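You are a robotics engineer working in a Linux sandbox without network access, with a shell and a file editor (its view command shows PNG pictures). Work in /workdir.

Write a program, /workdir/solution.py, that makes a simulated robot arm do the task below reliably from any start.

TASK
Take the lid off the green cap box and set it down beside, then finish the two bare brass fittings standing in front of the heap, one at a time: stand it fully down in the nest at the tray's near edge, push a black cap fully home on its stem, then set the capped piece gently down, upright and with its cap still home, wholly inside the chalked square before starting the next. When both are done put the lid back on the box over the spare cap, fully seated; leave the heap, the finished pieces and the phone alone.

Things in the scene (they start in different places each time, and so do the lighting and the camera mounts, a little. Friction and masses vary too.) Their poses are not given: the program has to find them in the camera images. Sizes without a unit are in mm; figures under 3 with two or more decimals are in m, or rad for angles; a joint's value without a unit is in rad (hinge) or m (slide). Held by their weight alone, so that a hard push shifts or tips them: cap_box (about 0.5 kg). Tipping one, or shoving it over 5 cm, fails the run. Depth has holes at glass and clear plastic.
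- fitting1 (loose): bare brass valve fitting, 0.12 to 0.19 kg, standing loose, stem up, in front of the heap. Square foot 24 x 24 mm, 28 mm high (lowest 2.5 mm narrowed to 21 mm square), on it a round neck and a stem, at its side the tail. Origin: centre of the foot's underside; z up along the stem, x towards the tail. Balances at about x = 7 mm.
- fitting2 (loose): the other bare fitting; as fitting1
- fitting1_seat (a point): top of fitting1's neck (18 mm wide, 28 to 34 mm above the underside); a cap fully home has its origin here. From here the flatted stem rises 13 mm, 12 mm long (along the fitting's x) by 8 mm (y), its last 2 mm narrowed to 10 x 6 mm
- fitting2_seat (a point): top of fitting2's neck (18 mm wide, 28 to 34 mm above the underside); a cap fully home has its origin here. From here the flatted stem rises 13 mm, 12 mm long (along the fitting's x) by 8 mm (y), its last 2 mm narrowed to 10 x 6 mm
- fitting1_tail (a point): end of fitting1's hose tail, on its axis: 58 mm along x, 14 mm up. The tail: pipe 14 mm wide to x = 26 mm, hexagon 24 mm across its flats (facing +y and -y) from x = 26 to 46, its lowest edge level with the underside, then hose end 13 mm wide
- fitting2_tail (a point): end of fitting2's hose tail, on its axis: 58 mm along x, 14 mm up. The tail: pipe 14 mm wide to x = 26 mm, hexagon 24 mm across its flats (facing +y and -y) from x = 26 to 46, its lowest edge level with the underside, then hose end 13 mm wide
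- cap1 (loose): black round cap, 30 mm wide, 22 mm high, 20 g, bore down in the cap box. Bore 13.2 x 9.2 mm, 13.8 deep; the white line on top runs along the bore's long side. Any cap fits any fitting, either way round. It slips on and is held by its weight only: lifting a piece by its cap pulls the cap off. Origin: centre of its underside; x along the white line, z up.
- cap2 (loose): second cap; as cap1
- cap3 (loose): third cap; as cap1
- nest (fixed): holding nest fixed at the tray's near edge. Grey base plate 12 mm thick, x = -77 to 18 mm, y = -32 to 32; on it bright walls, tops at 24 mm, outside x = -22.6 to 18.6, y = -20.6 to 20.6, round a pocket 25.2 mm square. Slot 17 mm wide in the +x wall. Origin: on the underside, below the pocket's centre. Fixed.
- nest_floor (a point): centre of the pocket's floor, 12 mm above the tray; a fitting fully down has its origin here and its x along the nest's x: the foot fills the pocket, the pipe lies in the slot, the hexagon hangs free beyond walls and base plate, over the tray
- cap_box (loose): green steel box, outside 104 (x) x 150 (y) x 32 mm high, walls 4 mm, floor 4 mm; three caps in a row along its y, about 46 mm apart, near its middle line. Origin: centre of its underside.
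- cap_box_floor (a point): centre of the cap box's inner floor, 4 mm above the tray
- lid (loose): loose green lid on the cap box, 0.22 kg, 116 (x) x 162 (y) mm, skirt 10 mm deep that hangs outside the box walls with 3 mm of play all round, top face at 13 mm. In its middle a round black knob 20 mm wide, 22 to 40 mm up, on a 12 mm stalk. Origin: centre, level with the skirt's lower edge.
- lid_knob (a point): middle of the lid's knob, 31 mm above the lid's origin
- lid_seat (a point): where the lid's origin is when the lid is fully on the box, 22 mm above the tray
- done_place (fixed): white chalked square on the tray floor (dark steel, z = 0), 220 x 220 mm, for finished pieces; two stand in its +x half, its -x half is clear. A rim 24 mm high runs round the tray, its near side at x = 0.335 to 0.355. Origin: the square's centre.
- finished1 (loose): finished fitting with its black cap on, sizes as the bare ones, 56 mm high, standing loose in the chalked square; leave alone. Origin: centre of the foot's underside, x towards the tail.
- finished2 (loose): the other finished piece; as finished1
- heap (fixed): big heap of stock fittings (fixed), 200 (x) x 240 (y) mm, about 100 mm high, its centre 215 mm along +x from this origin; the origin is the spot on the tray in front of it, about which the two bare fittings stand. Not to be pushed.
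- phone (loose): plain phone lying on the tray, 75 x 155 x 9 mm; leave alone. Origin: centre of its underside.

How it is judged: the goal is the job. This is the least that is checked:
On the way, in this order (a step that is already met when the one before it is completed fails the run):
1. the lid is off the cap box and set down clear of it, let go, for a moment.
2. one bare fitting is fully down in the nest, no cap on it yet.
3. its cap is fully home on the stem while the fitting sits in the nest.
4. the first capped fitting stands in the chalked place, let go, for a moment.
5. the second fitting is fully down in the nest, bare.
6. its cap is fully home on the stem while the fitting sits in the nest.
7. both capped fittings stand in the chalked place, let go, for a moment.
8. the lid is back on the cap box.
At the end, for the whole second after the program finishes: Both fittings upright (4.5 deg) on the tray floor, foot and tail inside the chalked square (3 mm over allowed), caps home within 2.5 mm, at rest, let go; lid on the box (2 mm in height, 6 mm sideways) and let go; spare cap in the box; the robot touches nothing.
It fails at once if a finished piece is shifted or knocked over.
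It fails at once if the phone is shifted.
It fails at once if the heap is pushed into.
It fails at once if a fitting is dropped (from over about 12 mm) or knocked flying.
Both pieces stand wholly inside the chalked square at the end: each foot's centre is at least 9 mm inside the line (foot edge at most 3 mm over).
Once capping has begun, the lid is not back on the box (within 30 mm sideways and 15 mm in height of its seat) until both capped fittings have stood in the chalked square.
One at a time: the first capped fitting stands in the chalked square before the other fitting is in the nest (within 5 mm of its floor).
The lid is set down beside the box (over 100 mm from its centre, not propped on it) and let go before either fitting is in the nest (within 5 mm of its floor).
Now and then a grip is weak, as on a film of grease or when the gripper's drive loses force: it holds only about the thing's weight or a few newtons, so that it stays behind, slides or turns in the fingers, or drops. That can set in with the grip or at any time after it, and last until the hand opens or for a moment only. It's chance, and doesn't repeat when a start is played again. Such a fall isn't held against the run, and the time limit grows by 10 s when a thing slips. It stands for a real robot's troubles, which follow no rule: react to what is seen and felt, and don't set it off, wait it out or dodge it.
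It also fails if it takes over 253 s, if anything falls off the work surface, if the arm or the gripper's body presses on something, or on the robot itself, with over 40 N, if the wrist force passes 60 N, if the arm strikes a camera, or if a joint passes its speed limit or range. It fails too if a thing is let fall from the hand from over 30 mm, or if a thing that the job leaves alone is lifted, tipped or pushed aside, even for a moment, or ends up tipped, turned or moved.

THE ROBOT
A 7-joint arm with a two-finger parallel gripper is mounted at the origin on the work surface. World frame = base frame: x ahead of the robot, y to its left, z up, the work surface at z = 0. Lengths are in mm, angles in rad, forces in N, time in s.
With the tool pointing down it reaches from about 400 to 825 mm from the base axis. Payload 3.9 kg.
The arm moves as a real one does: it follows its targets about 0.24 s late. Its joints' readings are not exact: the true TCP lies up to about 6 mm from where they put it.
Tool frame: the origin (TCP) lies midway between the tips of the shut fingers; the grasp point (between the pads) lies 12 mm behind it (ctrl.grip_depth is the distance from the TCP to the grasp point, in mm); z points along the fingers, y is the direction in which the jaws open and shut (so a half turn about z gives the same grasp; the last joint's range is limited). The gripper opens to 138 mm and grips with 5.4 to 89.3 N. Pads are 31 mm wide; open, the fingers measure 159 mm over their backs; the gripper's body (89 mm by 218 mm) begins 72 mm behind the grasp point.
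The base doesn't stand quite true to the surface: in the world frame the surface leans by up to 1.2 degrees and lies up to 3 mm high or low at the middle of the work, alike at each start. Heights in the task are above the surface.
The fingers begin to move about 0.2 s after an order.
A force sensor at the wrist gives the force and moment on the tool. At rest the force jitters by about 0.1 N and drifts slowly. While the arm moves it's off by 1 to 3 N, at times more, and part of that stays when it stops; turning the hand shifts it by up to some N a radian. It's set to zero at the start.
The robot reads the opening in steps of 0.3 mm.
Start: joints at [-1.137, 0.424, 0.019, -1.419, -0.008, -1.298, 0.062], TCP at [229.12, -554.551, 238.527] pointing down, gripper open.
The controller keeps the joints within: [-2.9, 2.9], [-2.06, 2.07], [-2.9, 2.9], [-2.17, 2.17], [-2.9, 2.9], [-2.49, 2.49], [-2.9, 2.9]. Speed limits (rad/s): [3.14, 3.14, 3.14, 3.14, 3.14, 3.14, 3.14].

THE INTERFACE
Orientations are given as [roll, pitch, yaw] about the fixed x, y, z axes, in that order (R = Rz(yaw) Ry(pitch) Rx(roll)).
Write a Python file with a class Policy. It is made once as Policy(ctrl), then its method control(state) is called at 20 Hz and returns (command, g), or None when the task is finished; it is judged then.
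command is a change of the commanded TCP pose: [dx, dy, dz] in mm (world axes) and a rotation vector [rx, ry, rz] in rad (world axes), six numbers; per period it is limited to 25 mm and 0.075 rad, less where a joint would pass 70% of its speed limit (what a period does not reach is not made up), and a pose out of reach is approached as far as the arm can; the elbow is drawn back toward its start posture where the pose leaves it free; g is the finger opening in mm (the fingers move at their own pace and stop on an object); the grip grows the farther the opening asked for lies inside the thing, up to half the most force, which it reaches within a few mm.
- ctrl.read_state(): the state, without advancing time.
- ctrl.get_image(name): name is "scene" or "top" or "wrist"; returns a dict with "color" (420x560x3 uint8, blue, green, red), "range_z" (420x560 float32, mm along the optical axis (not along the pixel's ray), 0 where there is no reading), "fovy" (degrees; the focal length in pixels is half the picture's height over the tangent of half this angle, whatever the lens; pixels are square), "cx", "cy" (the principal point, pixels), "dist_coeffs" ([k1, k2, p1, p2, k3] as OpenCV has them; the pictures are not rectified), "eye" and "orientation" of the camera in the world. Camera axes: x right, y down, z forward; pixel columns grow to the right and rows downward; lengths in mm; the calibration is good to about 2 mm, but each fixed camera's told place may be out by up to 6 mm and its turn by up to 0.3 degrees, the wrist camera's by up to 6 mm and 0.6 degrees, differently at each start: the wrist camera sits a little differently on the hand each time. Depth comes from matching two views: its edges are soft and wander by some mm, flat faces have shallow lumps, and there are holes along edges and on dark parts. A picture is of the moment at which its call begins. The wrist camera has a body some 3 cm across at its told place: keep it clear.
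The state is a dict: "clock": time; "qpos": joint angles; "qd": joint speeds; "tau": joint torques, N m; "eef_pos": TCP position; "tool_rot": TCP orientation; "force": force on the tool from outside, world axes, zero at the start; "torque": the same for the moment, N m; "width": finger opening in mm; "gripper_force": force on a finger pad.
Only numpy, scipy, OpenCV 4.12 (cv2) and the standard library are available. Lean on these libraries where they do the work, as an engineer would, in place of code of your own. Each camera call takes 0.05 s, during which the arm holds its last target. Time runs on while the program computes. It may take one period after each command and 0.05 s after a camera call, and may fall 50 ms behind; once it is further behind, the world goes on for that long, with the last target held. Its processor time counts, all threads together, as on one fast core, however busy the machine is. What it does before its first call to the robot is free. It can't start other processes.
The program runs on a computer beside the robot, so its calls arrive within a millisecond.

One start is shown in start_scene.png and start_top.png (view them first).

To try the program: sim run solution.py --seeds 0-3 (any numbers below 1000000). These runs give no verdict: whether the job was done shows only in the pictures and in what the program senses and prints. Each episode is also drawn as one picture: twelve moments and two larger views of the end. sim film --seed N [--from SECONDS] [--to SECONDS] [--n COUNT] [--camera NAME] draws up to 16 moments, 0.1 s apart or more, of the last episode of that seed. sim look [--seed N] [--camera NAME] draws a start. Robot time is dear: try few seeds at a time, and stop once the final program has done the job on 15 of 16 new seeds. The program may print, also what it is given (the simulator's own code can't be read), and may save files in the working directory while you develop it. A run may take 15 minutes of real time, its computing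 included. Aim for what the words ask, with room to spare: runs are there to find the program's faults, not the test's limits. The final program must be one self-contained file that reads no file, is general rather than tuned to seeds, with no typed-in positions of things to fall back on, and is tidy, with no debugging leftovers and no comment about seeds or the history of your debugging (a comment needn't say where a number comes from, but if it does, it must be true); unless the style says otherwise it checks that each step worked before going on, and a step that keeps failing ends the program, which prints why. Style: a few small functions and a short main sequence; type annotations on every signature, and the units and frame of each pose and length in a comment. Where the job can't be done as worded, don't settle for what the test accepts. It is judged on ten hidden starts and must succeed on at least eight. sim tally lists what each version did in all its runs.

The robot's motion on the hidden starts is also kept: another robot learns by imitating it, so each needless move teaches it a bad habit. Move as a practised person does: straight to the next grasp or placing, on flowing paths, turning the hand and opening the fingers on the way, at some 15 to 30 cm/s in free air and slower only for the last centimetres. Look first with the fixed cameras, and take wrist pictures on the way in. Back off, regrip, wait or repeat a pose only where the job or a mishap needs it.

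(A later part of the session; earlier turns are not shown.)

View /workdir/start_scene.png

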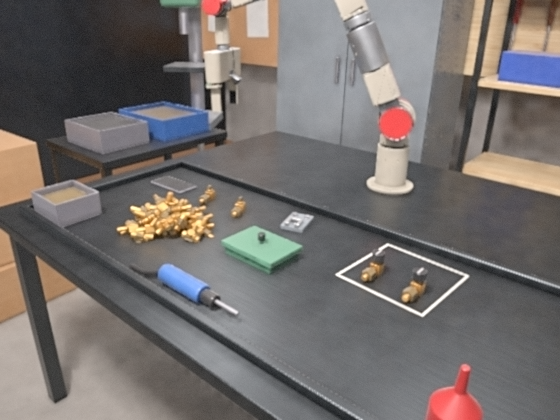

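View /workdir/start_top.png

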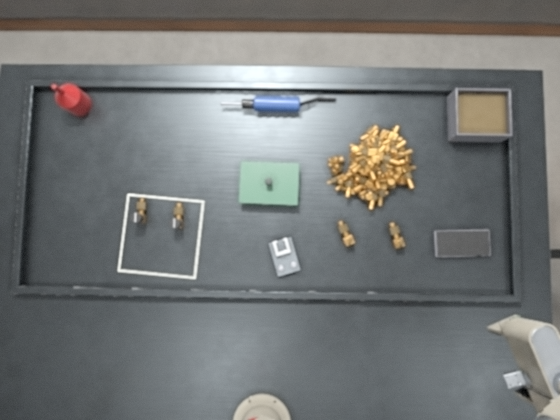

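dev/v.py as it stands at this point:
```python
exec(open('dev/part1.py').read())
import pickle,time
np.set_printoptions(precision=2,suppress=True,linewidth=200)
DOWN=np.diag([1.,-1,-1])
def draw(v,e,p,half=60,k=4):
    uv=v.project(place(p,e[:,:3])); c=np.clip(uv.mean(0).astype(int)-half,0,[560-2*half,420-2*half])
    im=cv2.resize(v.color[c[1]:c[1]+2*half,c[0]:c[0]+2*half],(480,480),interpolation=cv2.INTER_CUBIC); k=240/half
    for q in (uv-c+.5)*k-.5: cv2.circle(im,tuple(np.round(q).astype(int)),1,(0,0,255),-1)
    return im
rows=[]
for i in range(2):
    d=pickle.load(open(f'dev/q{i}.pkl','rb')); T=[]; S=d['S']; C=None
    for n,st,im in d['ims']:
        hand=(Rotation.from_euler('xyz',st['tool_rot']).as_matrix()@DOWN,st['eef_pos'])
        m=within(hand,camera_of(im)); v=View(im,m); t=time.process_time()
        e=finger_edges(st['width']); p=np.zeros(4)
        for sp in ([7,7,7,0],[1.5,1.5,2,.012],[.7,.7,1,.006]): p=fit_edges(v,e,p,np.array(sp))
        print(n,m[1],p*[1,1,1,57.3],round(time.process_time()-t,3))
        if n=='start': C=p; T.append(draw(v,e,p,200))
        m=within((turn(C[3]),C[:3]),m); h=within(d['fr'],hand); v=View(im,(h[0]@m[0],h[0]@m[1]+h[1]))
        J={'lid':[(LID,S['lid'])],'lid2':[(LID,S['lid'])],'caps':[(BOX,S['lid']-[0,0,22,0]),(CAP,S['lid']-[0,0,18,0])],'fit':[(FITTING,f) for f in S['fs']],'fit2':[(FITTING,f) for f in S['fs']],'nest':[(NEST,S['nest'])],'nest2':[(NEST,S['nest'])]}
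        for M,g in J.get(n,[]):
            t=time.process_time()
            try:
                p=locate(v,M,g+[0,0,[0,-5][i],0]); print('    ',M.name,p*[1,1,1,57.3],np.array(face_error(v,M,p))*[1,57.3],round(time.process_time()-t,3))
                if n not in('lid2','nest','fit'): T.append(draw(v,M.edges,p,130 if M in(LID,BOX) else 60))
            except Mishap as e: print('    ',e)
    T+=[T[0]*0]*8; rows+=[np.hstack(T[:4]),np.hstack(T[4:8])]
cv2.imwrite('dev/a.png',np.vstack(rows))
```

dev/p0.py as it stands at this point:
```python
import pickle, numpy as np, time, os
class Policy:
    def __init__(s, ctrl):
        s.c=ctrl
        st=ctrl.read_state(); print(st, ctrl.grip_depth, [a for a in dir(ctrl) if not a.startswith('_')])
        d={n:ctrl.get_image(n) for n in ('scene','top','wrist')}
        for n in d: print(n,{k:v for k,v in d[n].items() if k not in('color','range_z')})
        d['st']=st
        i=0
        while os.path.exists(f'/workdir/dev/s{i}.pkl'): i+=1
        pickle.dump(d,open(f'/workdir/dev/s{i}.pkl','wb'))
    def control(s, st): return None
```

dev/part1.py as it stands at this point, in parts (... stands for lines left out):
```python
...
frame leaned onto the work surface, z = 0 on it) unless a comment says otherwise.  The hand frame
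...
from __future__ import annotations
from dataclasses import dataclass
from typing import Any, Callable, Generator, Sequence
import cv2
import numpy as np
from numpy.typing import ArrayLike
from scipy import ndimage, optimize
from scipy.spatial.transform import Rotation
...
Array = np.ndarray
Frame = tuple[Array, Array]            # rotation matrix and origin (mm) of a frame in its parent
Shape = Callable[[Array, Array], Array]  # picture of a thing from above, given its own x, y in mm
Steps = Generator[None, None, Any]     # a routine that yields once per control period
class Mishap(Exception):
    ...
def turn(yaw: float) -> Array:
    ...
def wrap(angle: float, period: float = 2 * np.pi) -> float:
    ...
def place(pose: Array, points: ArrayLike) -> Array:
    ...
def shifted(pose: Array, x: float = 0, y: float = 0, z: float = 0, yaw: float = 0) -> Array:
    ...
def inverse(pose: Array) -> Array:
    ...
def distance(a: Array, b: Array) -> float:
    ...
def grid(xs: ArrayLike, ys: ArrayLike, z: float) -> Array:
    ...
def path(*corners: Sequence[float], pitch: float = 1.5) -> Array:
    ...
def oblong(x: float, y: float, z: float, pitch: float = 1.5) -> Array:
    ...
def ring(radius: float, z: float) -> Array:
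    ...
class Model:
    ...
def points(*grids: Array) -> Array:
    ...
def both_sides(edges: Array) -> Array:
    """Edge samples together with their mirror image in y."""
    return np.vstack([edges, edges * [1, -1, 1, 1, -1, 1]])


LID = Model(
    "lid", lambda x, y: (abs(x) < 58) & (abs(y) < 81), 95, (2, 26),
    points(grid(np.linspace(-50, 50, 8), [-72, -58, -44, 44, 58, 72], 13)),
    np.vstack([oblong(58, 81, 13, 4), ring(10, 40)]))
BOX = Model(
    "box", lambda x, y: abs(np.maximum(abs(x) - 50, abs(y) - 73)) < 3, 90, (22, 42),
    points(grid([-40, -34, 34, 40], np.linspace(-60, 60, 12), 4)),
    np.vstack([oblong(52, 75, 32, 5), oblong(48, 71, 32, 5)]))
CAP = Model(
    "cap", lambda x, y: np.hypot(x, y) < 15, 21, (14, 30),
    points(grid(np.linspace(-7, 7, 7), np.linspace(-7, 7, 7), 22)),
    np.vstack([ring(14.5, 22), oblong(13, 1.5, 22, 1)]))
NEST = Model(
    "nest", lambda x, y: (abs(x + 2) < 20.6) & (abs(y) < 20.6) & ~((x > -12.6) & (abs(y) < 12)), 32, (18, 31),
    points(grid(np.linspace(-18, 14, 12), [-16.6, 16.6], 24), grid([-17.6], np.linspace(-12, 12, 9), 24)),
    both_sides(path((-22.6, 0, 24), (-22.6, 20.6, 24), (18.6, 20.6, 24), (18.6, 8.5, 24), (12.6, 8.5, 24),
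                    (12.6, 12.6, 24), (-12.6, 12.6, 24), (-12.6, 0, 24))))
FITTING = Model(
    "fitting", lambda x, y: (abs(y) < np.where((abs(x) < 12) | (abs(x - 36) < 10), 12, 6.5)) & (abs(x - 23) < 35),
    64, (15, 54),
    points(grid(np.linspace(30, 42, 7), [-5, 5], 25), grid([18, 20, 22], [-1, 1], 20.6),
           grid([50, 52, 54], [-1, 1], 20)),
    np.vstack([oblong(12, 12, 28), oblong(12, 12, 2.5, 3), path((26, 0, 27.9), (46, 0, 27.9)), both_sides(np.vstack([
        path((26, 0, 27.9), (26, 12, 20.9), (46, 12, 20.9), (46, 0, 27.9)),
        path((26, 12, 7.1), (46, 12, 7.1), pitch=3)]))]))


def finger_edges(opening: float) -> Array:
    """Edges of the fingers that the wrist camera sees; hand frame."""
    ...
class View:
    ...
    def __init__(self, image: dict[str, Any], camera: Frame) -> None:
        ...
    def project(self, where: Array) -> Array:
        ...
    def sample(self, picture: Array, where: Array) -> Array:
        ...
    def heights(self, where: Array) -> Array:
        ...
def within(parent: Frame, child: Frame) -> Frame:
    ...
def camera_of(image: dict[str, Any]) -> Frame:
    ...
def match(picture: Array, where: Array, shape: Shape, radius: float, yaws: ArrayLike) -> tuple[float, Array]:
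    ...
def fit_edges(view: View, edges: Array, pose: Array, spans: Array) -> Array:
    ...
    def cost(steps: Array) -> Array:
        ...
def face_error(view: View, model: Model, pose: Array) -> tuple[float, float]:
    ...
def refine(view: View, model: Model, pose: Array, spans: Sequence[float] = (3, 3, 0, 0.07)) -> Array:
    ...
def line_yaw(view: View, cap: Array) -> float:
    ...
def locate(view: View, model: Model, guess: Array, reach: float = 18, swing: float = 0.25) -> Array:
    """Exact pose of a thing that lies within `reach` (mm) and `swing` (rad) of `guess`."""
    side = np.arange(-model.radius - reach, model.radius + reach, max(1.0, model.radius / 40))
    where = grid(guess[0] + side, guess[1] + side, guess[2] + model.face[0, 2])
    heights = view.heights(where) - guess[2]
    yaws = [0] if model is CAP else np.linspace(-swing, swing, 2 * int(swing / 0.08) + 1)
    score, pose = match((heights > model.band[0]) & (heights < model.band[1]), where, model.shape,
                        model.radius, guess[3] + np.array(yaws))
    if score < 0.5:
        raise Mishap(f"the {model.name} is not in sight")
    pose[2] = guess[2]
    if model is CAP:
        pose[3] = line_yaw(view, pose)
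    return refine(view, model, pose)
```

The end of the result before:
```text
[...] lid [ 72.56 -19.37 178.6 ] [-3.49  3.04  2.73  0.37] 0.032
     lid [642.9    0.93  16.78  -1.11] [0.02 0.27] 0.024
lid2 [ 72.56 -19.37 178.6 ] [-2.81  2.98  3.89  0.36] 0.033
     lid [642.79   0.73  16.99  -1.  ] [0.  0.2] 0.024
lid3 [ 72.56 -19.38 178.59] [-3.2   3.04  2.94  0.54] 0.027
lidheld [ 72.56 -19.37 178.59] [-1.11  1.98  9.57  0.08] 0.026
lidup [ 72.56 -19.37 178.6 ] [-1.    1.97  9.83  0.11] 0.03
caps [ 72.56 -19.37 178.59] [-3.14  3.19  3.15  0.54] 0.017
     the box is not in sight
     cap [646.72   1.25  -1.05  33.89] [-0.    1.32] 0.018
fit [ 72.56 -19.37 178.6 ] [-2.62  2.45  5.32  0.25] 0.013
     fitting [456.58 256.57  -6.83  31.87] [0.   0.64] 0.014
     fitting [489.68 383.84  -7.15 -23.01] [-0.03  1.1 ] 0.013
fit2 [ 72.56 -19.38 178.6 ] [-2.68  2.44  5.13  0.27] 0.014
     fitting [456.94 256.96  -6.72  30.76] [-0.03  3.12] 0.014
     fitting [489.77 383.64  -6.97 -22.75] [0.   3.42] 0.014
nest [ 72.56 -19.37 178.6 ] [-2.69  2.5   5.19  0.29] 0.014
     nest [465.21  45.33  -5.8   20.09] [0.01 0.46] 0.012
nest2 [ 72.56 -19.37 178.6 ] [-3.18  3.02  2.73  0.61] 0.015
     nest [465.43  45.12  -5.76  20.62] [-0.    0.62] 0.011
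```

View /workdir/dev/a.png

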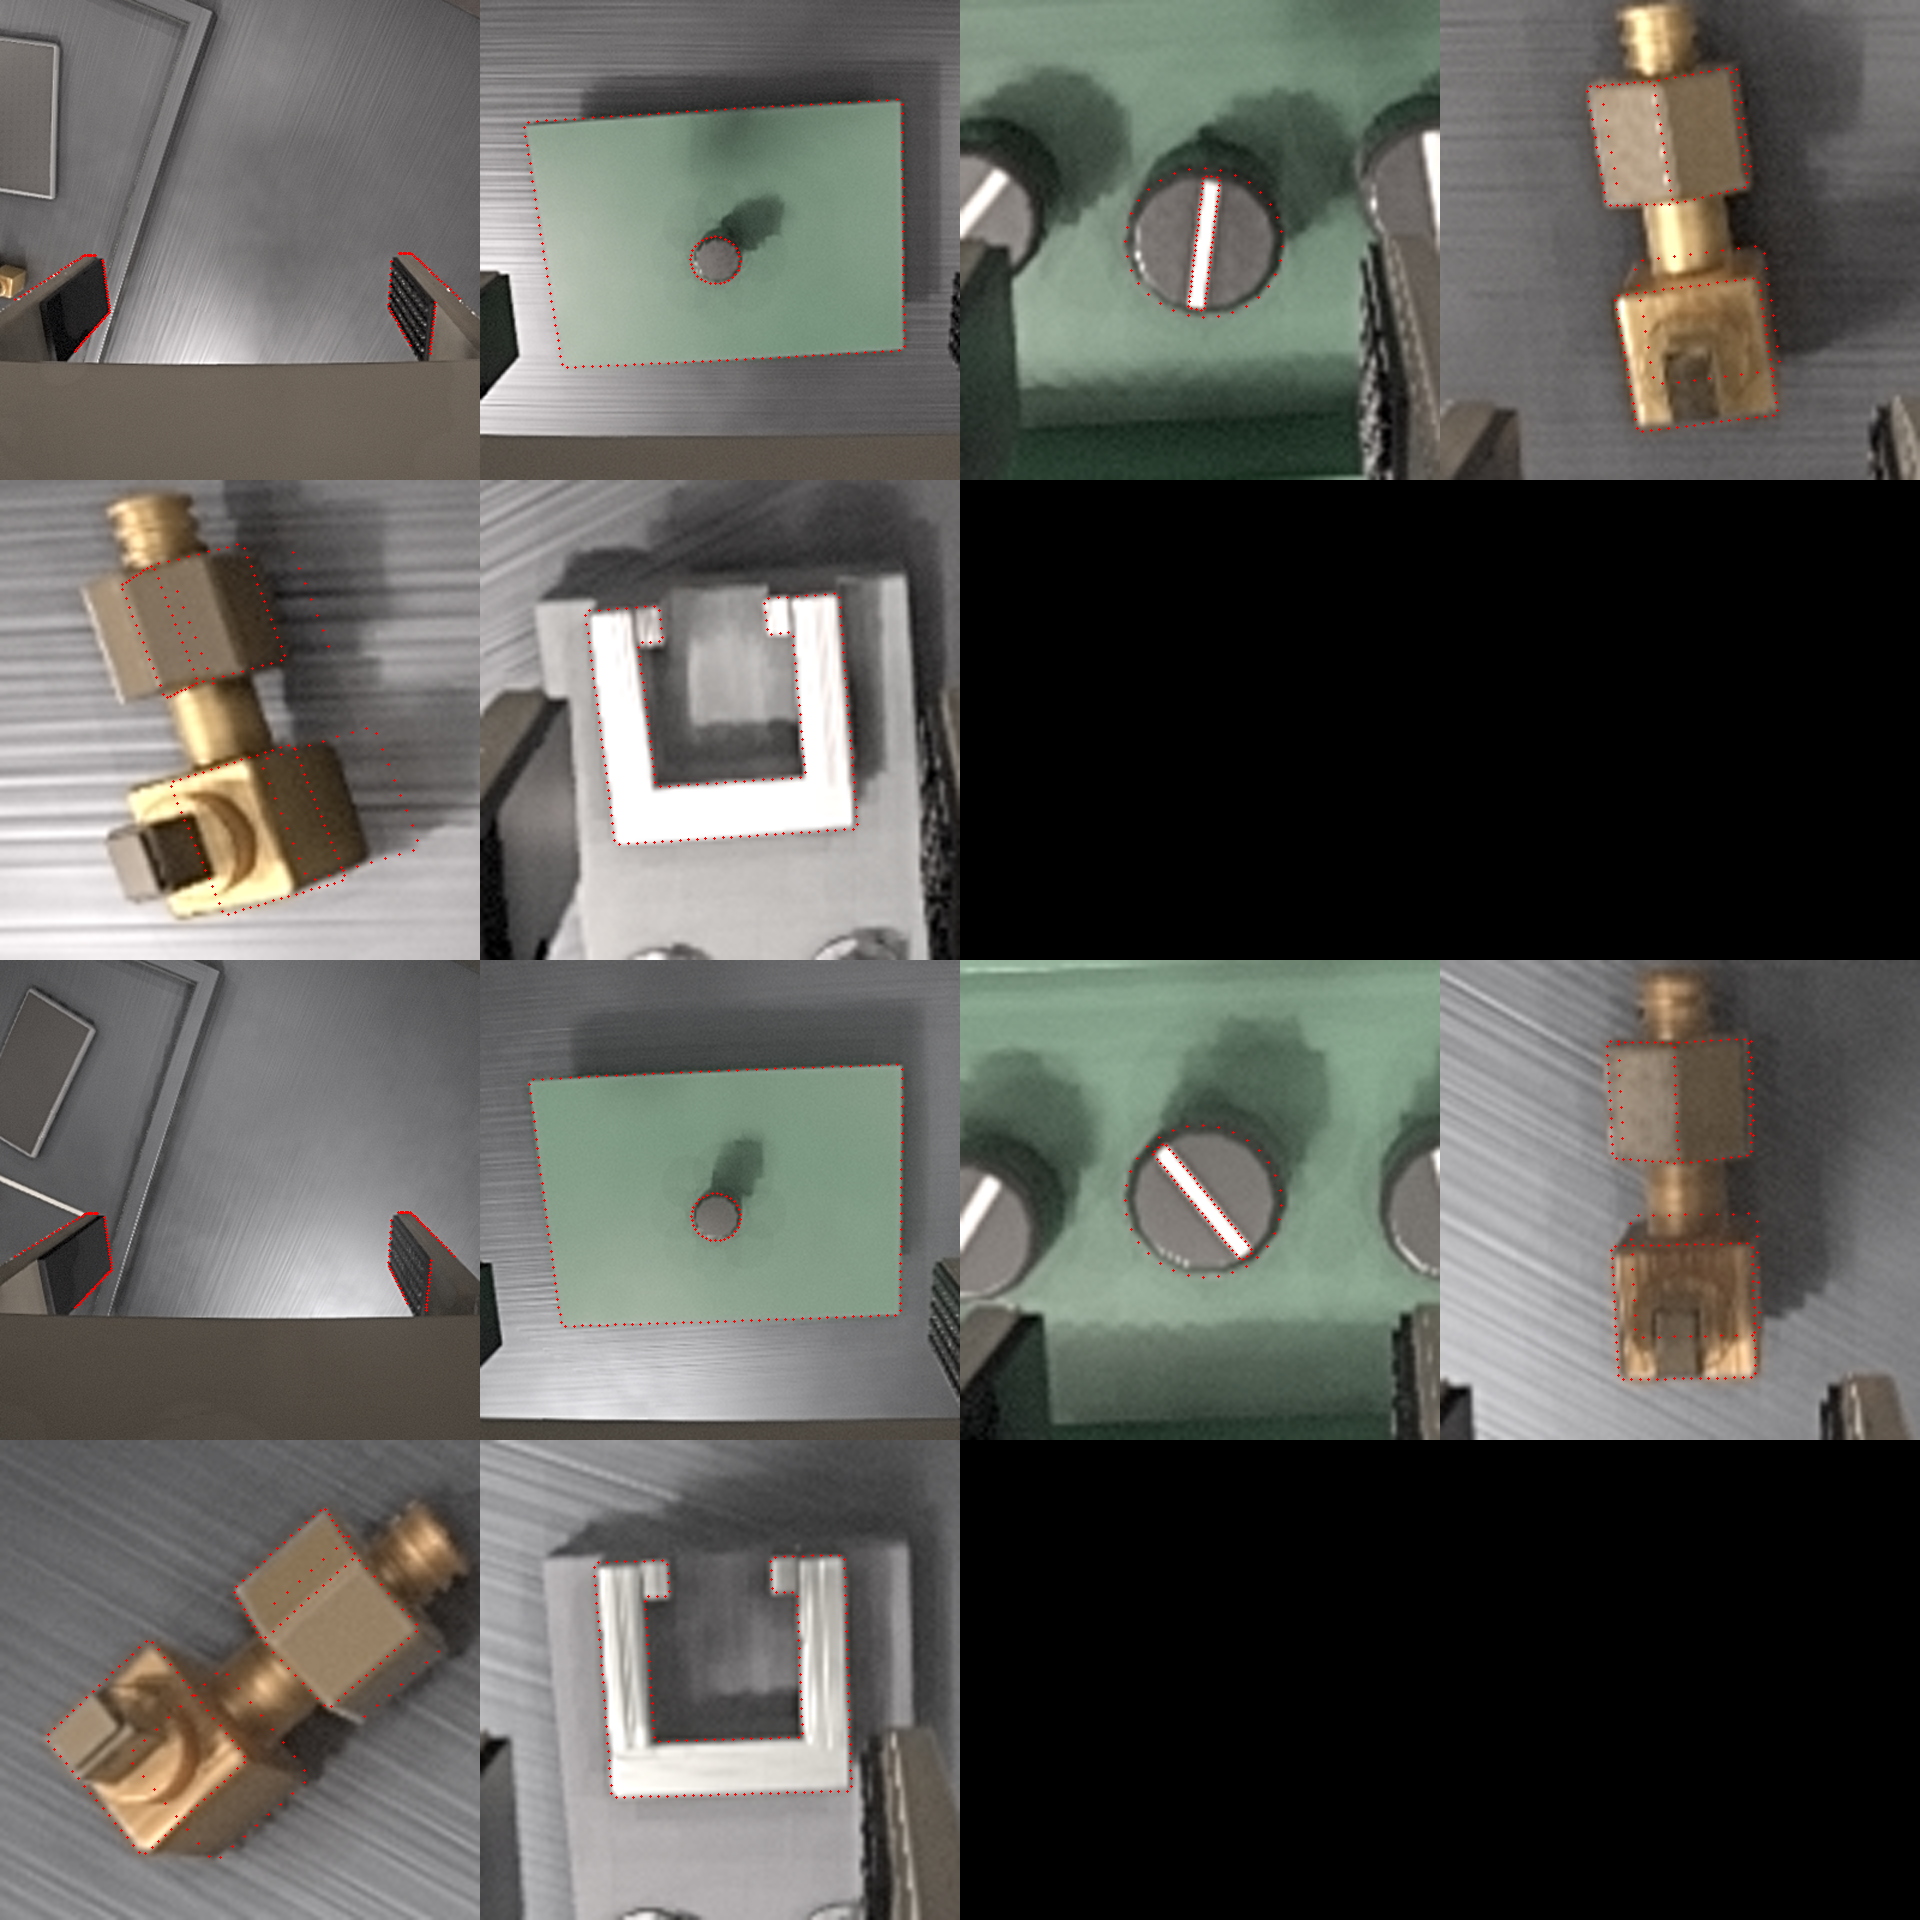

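```bash
cd /workdir; cat > dev/v.py <<'E'
exec(open('dev/part1.py').read())
import pickle,time
np.set_printoptions(precision=2,suppress=True,linewidth=200)
DOWN=np.diag([1.,-1,-1])
I=[]
for i in range(4):
    d=pickle.load(open(f'dev/s{i}.pkl','rb')); I.append((f's{i}',d['st'],d['wrist']))
for i in range(2): I+=[(f'q{i}'+n,st,im) for n,st,im in pickle.load(open(f'dev/q{i}.pkl','rb'))['ims'] if st['width']>40]
for n,st,im in I:
        hand=(Rotation.from_euler('xyz',st['tool_rot']).as_matrix()@DOWN,st['eef_pos'])
        m=within(hand,camera_of(im)); v=View(im,m); t=time.process_time()
        e=finger_edges(st['width']); p=np.zeros(4); y=st['width']/2
        for sp in ([7,7,7,0],[1.5,1.5,2,.012]): p=fit_edges(v,e,p,np.array(sp))
        p0=p.copy()
        F=both_sides(np.vstack([path((15.5,y+k,12),(15.5,y+k+1,50),pitch=1) for k in(5.5,6.5,7.5)]))[:,:3]
        for it in range(2):
            at=place(p,F); h=v.heights(at); dx=(h-at[:,2])*(at[:,0]-v.eye[0])/(at[:,2]-v.eye[2])
            p[0]+=np.nanmedian(dx)
            p=fit_edges(v,e,p,np.array([0,1,2,.01]))
        print(n,st['width'],p0*[1,1,1,57.3],p*[1,1,1,57.3],np.nanmedian(dx.reshape(2,-1),1),np.nanstd(dx).round(2))
E
python3 dev/v.py
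```

```text
s0 137.70000000000002 [-3.6  -2.62  3.94  0.44] [-3.99 -2.64  3.77  0.64] [0.13 0.49] 0.78
s1 137.70000000000002 [-0.28 -0.98  4.67  0.39] [-0.44 -1.11  4.34  0.3 ] [ 0.53 -0.4 ] 0.67
s2 137.70000000000002 [-3.32  3.    2.58  0.31] [-3.53  3.    2.58  0.31] [ 0.11 -0.13] 0.54
s3 137.70000000000002 [-4.84 -1.99  0.68 -0.07] [-5.02 -2.12  0.33 -0.18] [ 0.15 -0.16] 0.85
q0start 137.70000000000002 [-4.42 -2.75  3.97  0.  ] [-4.33 -2.71  3.86  0.54] [ 0.39 -0.64] 0.94
q0lid 137.70000000000002 [-4.37 -2.54  3.96  0.35] [-4.25 -2.54  3.96  0.35] [ 0.27 -0.27] 0.97
q0lid2 49.980000000000004 [-3.62 -2.88  4.95  0.58] [-3.9  -2.85  4.13  0.58] [ 0.14 -0.32] 0.43
q0lid3 49.980000000000004 [-3.66 -2.81  4.74  0.79] [-3.95 -2.82  4.33  0.53] [ 0.02 -0.05] 0.31
q0caps 49.980000000000004 [-3.52 -2.83  4.8   0.8 ] [-3.99 -2.77  4.    0.21] [0.04 0.02] 0.35
q0fit 49.980000000000004 [-4.3  -2.77  3.78  0.22] [-4.01 -2.79  4.12  0.54] [ 0.05 -0.05] 0.28
q0fit2 49.980000000000004 [-3.93 -2.91  3.88  0.78] [-3.95 -2.91  3.88  0.78] [ 0.25 -0.16] 0.33
q0nest 49.980000000000004 [-3.89 -2.8   4.34  0.49] [-3.91 -2.8   4.34  0.49] [ 0.17 -0.19] 0.42
q0nest2 49.980000000000004 [-3.98 -2.7   4.14  0.57] [-3.9  -2.7   4.14  0.57] [ 0.11 -0.09] 0.38
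q1start 137.70000000000002 [-3.46  2.93  2.61  0.31] [-3.72  2.93  2.61  0.31] [ 0.11 -0.13] 0.57
q1lid 137.70000000000002 [-3.49  3.04  2.73  0.37] [-3.5   3.04  2.73  0.37] [ 0.34 -0.46] 0.65
q1lid2 49.980000000000004 [-2.51  2.65  5.3   0.17] [-3.41  2.94  2.62  0.26] [0.12 0.14] 0.34
q1lid3 49.980000000000004 [-3.2   3.04  2.94  0.54] [-3.52  3.17  2.47  0.27] [-0.21  0.15] 0.4
q1caps 49.980000000000004 [-3.14  3.19  3.15  0.54] [-3.53  3.27  2.68  0.28] [0.01 0.11] 0.45
q1fit 49.980000000000004 [-2.62  2.45  5.32  0.25] [-3.41  2.97  2.45  0.16] [-0.06  0.21] 0.41
q1fit2 49.980000000000004 [-2.68  2.44  5.13  0.27] [-3.4   2.97  2.62  0.26] [0.03 0.19] 0.41
q1nest 49.980000000000004 [-2.69  2.5   5.19  0.29] [-3.46  3.    2.37  0.48] [ 0.13 -0.1 ] 0.41
q1nest2 49.980000000000004 [-2.8   2.66  4.14  0.27] [-3.53  3.07  2.02  0.51] [ 0.24 -0.26] 0.41
```

```bash
cd /workdir; python3 - <<'E'
s=open('dev/part1.py').read()
s=s.replace('''    points(grid([-40, -34, 34, 40], np.linspace(-60, 60, 12), 4)),
''','''    points(grid([-40, -32, -24, 24, 32, 40], np.linspace(-60, 60, 12), 4)),
''')
s=s.replace("np.vstack([oblong(12, 12, 28), oblong(12, 12, 2.5, 3), path(","np.vstack([oblong(12, 12, 28), path(")
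s=s.replace("64, (15, 54),","64, (15, 64),")
s=s.replace('''pitch=3)]))]))

''','''pitch=3)]))]))
PIECE = Model("capped piece", FITTING.shape, FITTING.radius, FITTING.band, FITTING.face,
              np.vstack([FITTING.edges, ring(14.5, 56)]))

''',1)
s=s.replace("guess[2] + model.face[0, 2])","guess[2] + np.median(model.edges[:, 2]))")
open('dev/part1.py','w').write(s)
E
cat > dev/part2.py <<'E'


def seen_hand(view: View, opening: float) -> Array:
    """Where the wrist camera, at its told place in the hand frame, sees that frame to be."""
    edges, y = finger_edges(opening), opening / 2
    fronts = both_sides(np.vstack([path((15.5, y + k, 12), (15.5, y + k + 1, 50)) for k in (5.5, 6.5, 7.5)]))
    pose = fit_edges(view, edges, np.zeros(4), np.array([8, 8, 8, 0]))
    for span in (4, 2, 1):
        at = place(pose, fronts[:, :3])
        ray = at - view.eye
        pose[0] += np.nanmedian((view.heights(at) - at[:, 2]) * ray[:, 0] / ray[:, 2])
        pose = fit_edges(view, edges, pose, np.array([0, span / 2, span, 0.008]))
    return pose


# ---------------------------------------------------------------- survey with the top camera

CELL = 2.5                                                                 # mm
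MAP = grid(np.arange(330, 920, CELL), np.arange(-620, 620, CELL), 0)       # covers the tray


@dataclass
class Layout:
    """Where things are believed to be; tray frame."""
    lid: Array
    box: Array
    park: Array            # where the lid waits
    nest: Array
    square: Array
    fittings: list[Array]  # nearest to the nest first


def find_tray(image: dict[str, Any]) -> Frame:
    """The tray frame in the world frame, from a plane fitted to the top camera's depth."""
    where = MAP[20:-30:4, ::4].reshape(-1, 3)
    z = View(image, camera_of(image)).heights(where)
    terms, flat = np.c_[where[:, :2], np.ones(len(z))], abs(z) < 25
    for limit in (10, 5, 4, 4):
        plane = np.linalg.lstsq(terms[flat], z[flat], rcond=None)[0]
        flat = abs(terms @ plane - z) < limit
    return Rotation.from_rotvec([plane[1], -plane[0], 0]).as_matrix(), np.array([0, 0, plane[2]])


def blobs(view: View, low: tuple[int, ...], high: tuple[int, ...], height: float) -> list[Array]:
    """Centre and long axis of the patches of an HSV colour range at a height (mm), largest first."""
    mask = view.sample(cv2.inRange(cv2.cvtColor(view.color, cv2.COLOR_BGR2HSV), low, high), MAP + [0, 0, height])
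    mask = cv2.morphologyEx(mask, cv2.MORPH_CLOSE, np.ones((3, 3))) > 127
    _, labels, stats, _ = cv2.connectedComponentsWithStats(mask.astype("u1"))
    found = []
    for label in 1 + np.argsort(-stats[1:, cv2.CC_STAT_AREA]):
        if stats[label, cv2.CC_STAT_AREA] * CELL ** 2 > 600:
            cells = MAP[labels == label]
            spread = np.cov(cells[:, :2].T)
            found.append(np.r_[cells.mean(0), np.arctan2(2 * spread[0, 1], spread[0, 0] - spread[1, 1]) / 2])
    return found


def find_fittings(view: View) -> list[Array]:
    """The two brass things in front of the heap; the stem marks the end that the foot is at."""
    brass = blobs(view, (8, 70, 50), (32, 255, 255), 22)
    if len(brass) < 3:
        raise Mishap("the heap and two fittings are not in sight")
    front = brass[0] - [215, 0, 0, 0]
    found = []
    for blob in sorted(brass[1:], key=lambda b: distance(b, front))[:2]:
        ends = [shifted(shifted(blob, yaw=yaw), x=-20) for yaw in (0, np.pi)]
        found.append(max(ends, key=lambda end: np.nanmean(
            view.heights(place(end, grid(range(-8, 9, 2), range(-8, 9, 2), 35))))))
    return found


def find_park(heights: Array, box: Array, square: Array) -> Array:
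    """The nearest free place for the lid, away from the work and with nothing tall on the way."""
    def covered(pose: Array, where: Array, x: float, y: float) -> Array:
        return (abs(place(inverse(pose), where))[..., :2] < [x, y]).all(-1)

    side = np.arange(-50, 51) * CELL
    lid = covered(np.r_[0, 0, 0, box[3]], grid(side, side, 0), 58 + 14, 81 + 14).astype("f4")
    taken = (heights > 7) | covered(square, MAP, 112, 112) | covered(box, MAP, 58, 81)
    tall = (heights > 32) & ~covered(box, MAP, 70, 93)
    blocked, in_the_way = (cv2.filter2D(mask.astype("f4"), -1, lid) > 0.5 for mask in (taken, tall))
    spots = MAP[~blocked & (MAP[..., 0] > box[0] - 20) & (np.linalg.norm(MAP, axis=2) < 775)]
    for spot in spots[np.argsort(np.linalg.norm(spots - box[:3], axis=1))]:
        i, j = ((np.linspace(box[:2], spot[:2], 12) - MAP[0, 0, :2]) / CELL).astype(int).T
        if not in_the_way[i[2:], j[2:]].any():
            return np.r_[spot, box[3]]
    raise Mishap("there is no free place for the lid")


def survey(view: View) -> Layout:
    """Rough poses of everything, good to a centimetre or so."""
    green = blobs(view, (50, 50, 40), (90, 255, 255), 35)
    gray = view.sample(cv2.cvtColor(view.color, cv2.COLOR_BGR2GRAY), MAP)
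    lines = np.minimum(cv2.morphologyEx(gray, cv2.MORPH_TOPHAT, np.ones((7, 7))), 40)
    square_score, square = match(lines, MAP, lambda x, y: np.exp(-((np.maximum(abs(x), abs(y)) - 110) / 5) ** 2),
                                 140, np.radians(np.arange(-15, 16, 2.5)))
    heights = cv2.blur(np.nan_to_num(view.heights(MAP + [0, 0, 12])), (3, 3))
    edge = slice(0, int(250 / CELL))
    nest_score, plate = match(
        np.clip(heights[edge], -5, 30), MAP[edge],
        lambda x, y: cv2.blur(12.0 * ((abs(x) < 47.5) & (abs(y) < 32)) + 8 * ((abs(x - 27.5) < 21) & (abs(y) < 21)),
                              (5, 5)), 70, np.radians(np.arange(-45, 46, 5)))
    if not green or square_score < 0.3 or nest_score < 0.6:
        raise Mishap("the lid, the chalked square or the nest is not in sight")
    box = np.r_[green[0][:3], wrap(green[0][3] + np.pi / 2, np.pi)]
    nest = shifted(plate, x=29.5)
    return Layout(shifted(box, z=LID_SEAT), box, find_park(heights, box, square), nest, square,
                  sorted(find_fittings(view), key=lambda fitting: distance(fitting, nest)))


# ---------------------------------------------------------------- moving

PERIOD = 0.05                        # s
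DOWN = np.diag([1.0, -1.0, -1.0])    # the tool frame's axes in the hand frame
UP = np.array([0.0, 0.0, 1.0, 0.0])  # added to a pose, raises it by 1 mm
START: Frame = (turn(-1.179), np.array([229.12, -554.551, 238.527]))  # first commanded hand frame; world


class Arm:
    """Moves the hand by overlapping smooth strokes, and reads its senses."""

    def __init__(self, ctrl: Any, tray: Frame) -> None:
        self.ctrl, self.tray = ctrl, tray
        self.sent = within(tray, START)   # hand frame last commanded
        self.aim = np.r_[self.sent[1], np.arctan2(self.sent[0][1, 0], self.sent[0][0, 0])]  # the path's present pose
        self.strokes: list[Array] = []    # changes of `aim` still to come, one for each period
        self.trail = [self.aim] * 10      # recent values of `aim`, newest last
        self.trim = np.zeros(4)           # added to `aim` against joint friction and side loads
        self.opening = 138.0              # mm asked of the fingers
        self.held: float | None = None    # width in mm of what the fingers hold
        self.camera_error = np.zeros(4)   # result of seen_hand()
        self.sense(ctrl.read_state())

    def sense(self, state: dict[str, Any]) -> None:
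        """Take in the robot's state."""
        self.state = state
        self.hand: Frame = (Rotation.from_euler("xyz", state["tool_rot"]).as_matrix() @ DOWN, state["eef_pos"])
        axes, origin = within(self.tray, self.hand)
        self.pose = np.r_[origin, self.aim[3] + wrap(np.arctan2(axes[1, 0], axes[0, 0]) - self.aim[3])]

    def command(self) -> tuple[Array, float]:
        """Advance one period: the change of the TCP's pose (world axes) and the finger opening."""
        if self.strokes:
            self.aim = self.aim + self.strokes.pop(0)
        self.trail = self.trail[1:] + [self.aim]
        target = self.aim + self.trim
        step = np.r_[self.tray[0] @ (target[:3] - self.sent[1]),
                     self.tray[0] @ Rotation.from_matrix(turn(target[3]) @ self.sent[0].T).as_rotvec()]
        self.sent = turn(target[3]), target[:3]
        return step, self.opening

    @property
    def goal(self) -> Array:
        """Where the strokes under way end."""
        return self.aim + sum(self.strokes)

    def look(self) -> tuple[View, View]:
        """One wrist picture, as a view in the tray frame and as a view in the hand frame."""
        self.sense(self.ctrl.read_state())
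        image = self.ctrl.get_image("wrist")
        mount = within((turn(self.camera_error[3]), self.camera_error[:3]), within(self.hand, camera_of(image)))
        axes, origin = within(self.tray, self.hand)
        return View(image, (axes @ mount[0], axes @ mount[1] + origin)), View(image, mount)

    def move(self, goal: Array, speed: float = 270) -> None:
        """Add a straight stroke (top speed in mm/s) that brings the end of the path to `goal`."""
        change = goal - self.goal
        cruise = max(np.linalg.norm(change[:3]) / speed, abs(change[3]) / 1.3) / PERIOD
        ramp = np.hanning(int(np.clip(cruise + 4, 6, 11)))[1:-1]
        profile = np.convolve(np.ones(int(cruise) + 1), ramp)
        self.strokes += [np.zeros(4)] * (len(profile) - len(self.strokes))
        for i, share in enumerate(profile / profile.sum()):
            self.strokes[i] = self.strokes[i] + share * change

    def halt(self) -> None:
        """Drop the strokes under way and stay at the present height."""
        self.strokes = []
        self.aim = np.r_[self.aim[:2], self.pose[2], self.aim[3]]

    def tick(self) -> Steps:
        """Let one period pass, minding the grip."""
        yield
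        if self.held is not None and self.state["width"] < self.held - 4:
            self.held = None
            raise Mishap("it slipped out of the fingers")

    def wait(self, done: Callable[[], bool], patience: float = 8) -> Steps:
        """Wait until `done`, at most `patience` seconds; says whether it came about."""
        for _ in range(round(patience / PERIOD)):
            if done():
                return True
            self.trim = self.trim * 0.9 if len(self.strokes) > 10 else self.trim
            yield from self.tick()
        return False

    def near(self, gap: float) -> Steps:
        """Wait until the hand is within `gap` (mm, sideways) of the end of its path, and about turned."""
        if not (yield from self.wait(lambda: distance(self.pose, self.goal) < gap
                                     and abs(self.pose[3] - self.goal[3]) < max(0.1, gap / 100))):
            raise Mishap("the arm does not get there")

    def travel(self, goal: Array, clear: float) -> Steps:
        """Rise until the TCP is above `clear` (mm), and flow on into a straight line to `goal`."""
        if self.aim[2] < clear:
            self.move(np.r_[self.goal[:2], clear + 8, self.goal[3]], 90 if self.held else 200)
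            yield from self.wait(lambda: self.aim[2] >= clear)
        bearing = np.arctan2(goal[1], goal[0])
        self.move(np.r_[goal[:3], bearing + wrap(goal[3] - bearing)])

    def steer(self, goal: Array, z: float, speed: float) -> None:
        """Bend the path to end straight above `goal` at height `z`, sinking at `speed` (mm/s)."""
        end = self.goal
        self.move(np.r_[goal[:2], end[2], end[3] + wrap(goal[3] - end[3])], 120)
        self.move(self.goal + UP * (z - end[2]), speed)

    def hold_line(self) -> float:
        """Trim away the hand's sideways error (mm) from the path, given the arm's lag; returns it."""
        error = np.mean(self.trail[2:-1], 0)[:2] - self.pose[:2]
        if distance(self.trail[2], self.goal) < 3:
            self.trim[:2] = np.clip(self.trim[:2] + 0.08 * error, -4, 4)
        return distance(self.pose, self.goal)

    def arrive(self, sideways: float, above: float) -> Steps:
        """Follow the path until the hand is within these distances (mm) of its end."""
        yield from self.wait(lambda: self.hold_line() < sideways and self.pose[2] < self.goal[2] + above,
                             len(self.strokes) * PERIOD + 1.2)

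    def press(self, z: float, force: float, speed: float) -> Steps:
        """Sink to about height `z`, yielding to side loads, until `force` (N) is felt; returns the height."""
        rest = self.state["force"].copy()
        self.move(np.r_[self.goal[:2], min(z, self.goal[2]), self.goal[3]], speed)
        while self.pose[2] > z - 6:
            load = self.state["force"] - rest
            if load[2] > force:
                break
            if np.hypot(*load[:2]) > 2.5:
                self.trim[:2] += 0.03 * load[:2]
            elif self.pose[2] > z + 4:
                self.hold_line()
            if len(self.strokes) < 3:
                self.aim = self.aim - UP * 0.5
            yield from self.tick()
        self.halt()
        return self.pose[2]

    def grip(self, width: float) -> Steps:
        """Close on something `width` mm wide."""
        self.opening = width - 10
        firm = yield from self.wait(lambda: self.state["gripper_force"] > 30, 1.0)
        if not firm or abs(self.state["width"] - width) > 4:
            raise Mishap(f"bad grip: {self.state['width']:.0f} mm wide, {self.state['gripper_force']:.0f} N")
        self.held = self.state["width"]

    def let_go(self) -> Steps:
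        """Open the fingers clear of what they hold."""
        self.held, self.opening = None, max(self.state["width"] + 18, 44)
        yield from self.wait(lambda: self.state["width"] > self.opening - 6, 1.0)


# ---------------------------------------------------------------- the job

LID_SEAT, BOX_FLOOR, NEST_FLOOR, CAP_SEAT = 22.0, 4.0, 12.0, 34.0  # mm above the origin of what they sit on
CRUISE = 80.0   # mm; height at which the empty fingers pass over everything but the heap and the closed box
KNOB_GRASP = np.array([0.0, 0.0, 20.0, 0.0])   # the hand's pose in the frame of the thing it holds
FOOT_GRASP = np.array([3.0, 0.0, 15.0, 0.0])   # above the nest's walls
HEX_GRASP = np.array([38.0, 0.0, 5.0, 0.0])    # clear of the cap and of the nest
CAP_GRASP = np.array([0.0, 0.0, 4.0, 0.0])


class Job:
    """The steps of the job; each checks its result and raises Mishap if that is wrong."""

    def __init__(self, arm: Arm, layout: Layout) -> None:
        self.arm, self.at = arm, layout
        self.fitting = self.cap = self.nested = np.zeros(4)

    def pick(self, pose: Array, grasp: Array, width: float) -> Steps:
        arm = self.arm
        goal = shifted(pose, *grasp)
        arm.steer(goal, goal[2], 110)
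        yield from arm.arrive(1.5, 3)
        yield from arm.grip(width)
        return shifted(inverse(arm.pose), *pose)

    def approach(self, guess: Array, grasp: Array, width: float, hover: float = CRUISE) -> Steps:
        arm = self.arm
        arm.opening = width + 20
        goal = shifted(guess, *grasp)
        yield from arm.travel(np.r_[goal[:2], hover, goal[3]], self.clear)
        yield from arm.near(22)
        return arm.look()[0]

    def in_hand(self, view: View, model: Model, held: Array) -> Array:
        held = refine(view, model, held, (4, 1.5, 0, 0.05))
        lean = face_error(view, model, held)[1]
        print("held", model.name, held, lean)
        return held

    def put(self, target: Array, held: Array, depth: float, force: float) -> Steps:
        arm = self.arm
        goal = shifted(target, *inverse(held))
        arm.steer(goal, goal[2] + depth + 3, 70)
        yield from arm.arrive(0.6 if depth else 3, 5)
        z = yield from arm.press(goal[2] + 1, force, 25)
        print("put", arm.state["clock"], arm.pose - goal, arm.trim)
        if abs(z - goal[2]) > 3:
            raise Mishap(f"it stopped {z - goal[2]:.1f} mm too high")
        yield from arm.let_go()
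        return arm.look()[0]

    def run(self) -> Steps:
        arm, at = self.arm, self.at
        self.clear = 0
        arm.opening = 50
        goal = shifted(at.lid, z=85)
        arm.move(goal)
        errors = []
        for gap in (400, 200):
            yield from arm.near(gap) if 0 else arm.wait(lambda: distance(arm.pose, goal) < gap)
            errors.append(seen_hand(arm.look()[1], arm.state["width"]))
        arm.camera_error = np.mean(errors, 0)
        print("cal", errors)
        yield from arm.near(25)
        lid = locate(arm.look()[0], LID, at.lid, 25)
        shift = (lid - at.lid) * [1, 1, 1, 0]
        print("shift", shift)
        for pose in (at.box, at.park, at.nest, at.square, *at.fittings):
            pose += shift
        held = yield from self.pick(lid, KNOB_GRASP, 20)
        yield from arm.travel(shifted(at.park, z=42 + 20), arm.pose[2] + 14)
        yield from arm.near(20)
        held = self.in_hand(arm.look()[1], LID, held)
        view = yield from self.put(at.park, held, 0, 4)
        at.lid = refine(view, LID, at.park)
        self.clear = 55
        side = np.sign(at.square[1] - at.nest[1])
        for k, guess in enumerate(at.fittings):
            view = yield from self.approach(guess, FOOT_GRASP, 24)
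            fit = locate(view, FITTING, guess)
            print("fit", fit - guess)
            held = yield from self.pick(fit, FOOT_GRASP, 24)
            yield from arm.travel(shifted(at.nest, *FOOT_GRASP) + UP * 42, arm.pose[2] + 10)
            yield from arm.near(80)
            view, close = arm.look()
            held = self.in_hand(close, FITTING, held)
            nest = locate(view, NEST, at.nest)
            print("nest", nest, nest - at.nest)
            at.nest = nest
            yield from arm.near(30)
            view = yield from self.put(shifted(nest, z=NEST_FLOOR), held, 12, 6)
            fit = refine(view, FITTING, shifted(nest, z=NEST_FLOOR))
            print("nested", shifted(inverse(nest), *fit))
            self.clear = fit[2] + 47
            yaw = np.copysign(np.pi / 2, nest[3] - at.box[3])
            guess = shifted(at.box, y=46 * k * side, z=BOX_FLOOR)
            view = yield from self.approach(guess, CAP_GRASP + [0, 0, 0, yaw], 26, 70)
            cap = locate(view, CAP, guess, 16)
            try:
                box = locate(view, BOX, at.box, 10, 0.1)
                print("box", box - at.box)
                at.box = box
            except Mishap as e:
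                print(e)
            held = yield from self.pick(cap, CAP_GRASP + [0, 0, 0, at.box[3] + yaw - cap[3]], 30)
            seat = shifted(fit, z=CAP_SEAT)
            ways = [fit[3] + wrap(-held[3] + half) for half in (0, np.pi)]
            way = min(ways, key=lambda w: abs(w - arm.pose[3]) + abs(w - fit[3]))
            seat[3] = way + held[3]
            yield from arm.travel(shifted(seat, *inverse(held)) + UP * 30, arm.pose[2] + 32)
            yield from arm.near(65)
            view, close = arm.look()
            held = self.in_hand(close, CAP, held)
            try:
                print("fit from side", shifted(inverse(fit), *refine(view, FITTING, fit)))
            except Mishap as e:
                print(e)
            yield from arm.near(25)
            view = yield from self.put(seat, held, 13, 7)
            print("capped", shifted(inverse(seat), *refine(view, CAP, seat)))
            self.clear = fit[2] + 56
            view = yield from self.approach(fit, HEX_GRASP, 24, fit[2] + 66)
            piece = refine(view, PIECE, fit)
            print("piece", shifted(inverse(fit), *piece))
            held = yield from self.pick(fit, HEX_GRASP, 24)
            spot = shifted(at.square, -68, side * (45 - 90 * k))
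            yield from arm.travel(shifted(spot, *HEX_GRASP) + UP * 16, arm.pose[2] + 16)
            yield from arm.near(25)
            held = self.in_hand(arm.look()[1], PIECE, held)
            view = yield from self.put(spot, held, 0, 3.5)
            print("stood", refine(view, PIECE, spot) - spot)
            self.clear = spot[2] + 62
        view = yield from self.approach(at.lid, KNOB_GRASP, 20)
        lid = locate(view, LID, at.lid)
        held = yield from self.pick(lid, KNOB_GRASP, 20)
        seat = shifted(at.box, z=LID_SEAT)
        yield from arm.travel(shifted(seat, *KNOB_GRASP) + UP * 26, seat[2] + 20 + 12)
        yield from arm.near(40)
        held = self.in_hand(arm.look()[1], LID, held)
        view = yield from self.put(seat, held, 10, 5)
        print("lid", refine(view, LID, seat) - seat)
        arm.move(arm.goal + UP * 50, 200)
        yield from arm.wait(lambda: arm.pose[2] > arm.goal[2] - 8)


class Policy:
    def __init__(self, ctrl: Any) -> None:
        image = ctrl.get_image("top")
        tray = find_tray(image)
        layout = survey(View(image, within(tray, camera_of(image))))
        print(layout)
        self.arm = Arm(ctrl, tray)
        self.steps = Job(self.arm, layout).run()

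    def control(self, state: dict[str, Any]) -> tuple[Array, float] | None:
        self.arm.sense(state)
        try:
            next(self.steps)
        except StopIteration:
            return None
        except Mishap as mishap:
            print(f"Giving up: {mishap}.")
            return None
        return self.arm.command()
E
cat > dev/wrap.py <<'E'


import pickle as _pk, traceback as _tb
np.set_printoptions(precision=2, suppress=True, linewidth=200)
_P = Policy
class _Ctrl:
    def __init__(s, c): s.c = c; s.ims = []; s.grip_depth = c.grip_depth
    def read_state(s): return s.c.read_state()
    def get_image(s, n):
        st = s.c.read_state(); im = s.c.get_image(n); s.ims.append((n, st, im)); return im
_fits = []
_refine = refine
def refine(view, model, pose, *a, **k):
    p = _refine(view, model, pose, *a, **k); _fits.append((model.name, view.color, view.project(place(p, model.edges[:, :3])), p)); return p
class Policy:
    def __init__(s, c): s.c = _Ctrl(c); s.p = _P(s.c); s.log = []
    def control(s, st):
        try: r = s.p.control(st)
        except Exception: print(_tb.format_exc()); r = None
        a = getattr(s.p, 'arm', None)
        if r is not None and 'FAULT' in globals(): r = FAULT(s, st, r)
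        if a: s.log.append((st, a.aim.copy(), a.pose.copy(), a.trim.copy(), a.opening))
        if r is None:
            s.c.get_image('top')
            tag = '%d' % (abs(s.c.ims[0][2]['eye'][0]) * 1000 % 100000); print('tag', tag)
            _pk.dump(dict(ims=s.c.ims, log=s.log, fits=_fits, tray=a and a.tray, cal=a and a.camera_error), open(f'/workdir/dev/r{tag}.pkl', 'wb'))
        return r
E
cat dev/part1.py dev/part2.py > solution.py; cat solution.py dev/wrap.py > dev/t.py
cat > dev/v.py <<'E'
exec(open('solution.py').read())
import pickle,time
np.set_printoptions(precision=2,suppress=True,linewidth=200)
for i in range(4):
    im=pickle.load(open(f'dev/s{i}.pkl','rb'))['top']; t=time.process_time()
    tr=find_tray(im); print(survey(View(im,within(tr,camera_of(im)))),time.process_time()-t)
E
python3 dev/v.py && sim run dev/t.py --seeds 0
```

```text
Layout(lid=array([663.53,  27.53,  22.  ,   0.05]), box=array([663.53,  27.53,   0.  ,   0.05]), park=array([710.  , 217.5 ,   0.  ,   0.05]), nest=array([474.24, -19.97,   0.  ,  -0.44]), square=array([522.5, 300. ,   0. ,   0. ]), fittings=[array([ 483.26, -229.59,    0.  ,    0.15]), array([ 457.7 , -359.21,    0.  ,    0.  ])]) 0.10053449999999997
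Layout(lid=array([634.01, -15.31,  22.  ,  -0.12]), box=array([634.01, -15.31,   0.  ,  -0.12]), park=array([ 767.5 , -107.5 ,    0.  ,   -0.12]), nest=array([456.55, -24.88,   0.  ,   0.17]), square=array([ 502.5 , -307.5 ,    0.  ,   -0.04]), fittings=[array([513.03, 234.  ,   0.  ,   0.54]), array([477.12, 366.6 ,   0.  ,  -0.52])]) 0.08998825999999993
Layout(lid=array([637.32,  -0.23,  22.  ,  -0.03]), box=array([637.32,  -0.23,   0.  ,  -0.03]), park=array([ 682.5 , -185.  ,    0.  ,   -0.03]), nest=array([459.24,  47.47,   0.  ,   0.44]), square=array([ 492.5 , -302.5 ,    0.  ,   -0.04]), fittings=[array([451.58, 254.89,   0.  ,   0.52]), array([483.26, 382.19,   0.  ,  -0.42])]) 0.09090705999999993
Traceback (most recent call last):
  File "/workdir/dev/v.py", line 6, in <module>
    tr=find_tray(im); print(survey(View(im,within(tr,camera_of(im)))),time.process_time()-t)
                            ~~~~~~^^^^^^^^^^^^^^^^^^^^^^^^^^^^^^^^^^^
  File "<string>", line 387, in survey
  File "<string>", line 367, in find_park
Mishap: there is no free place for the lid
```

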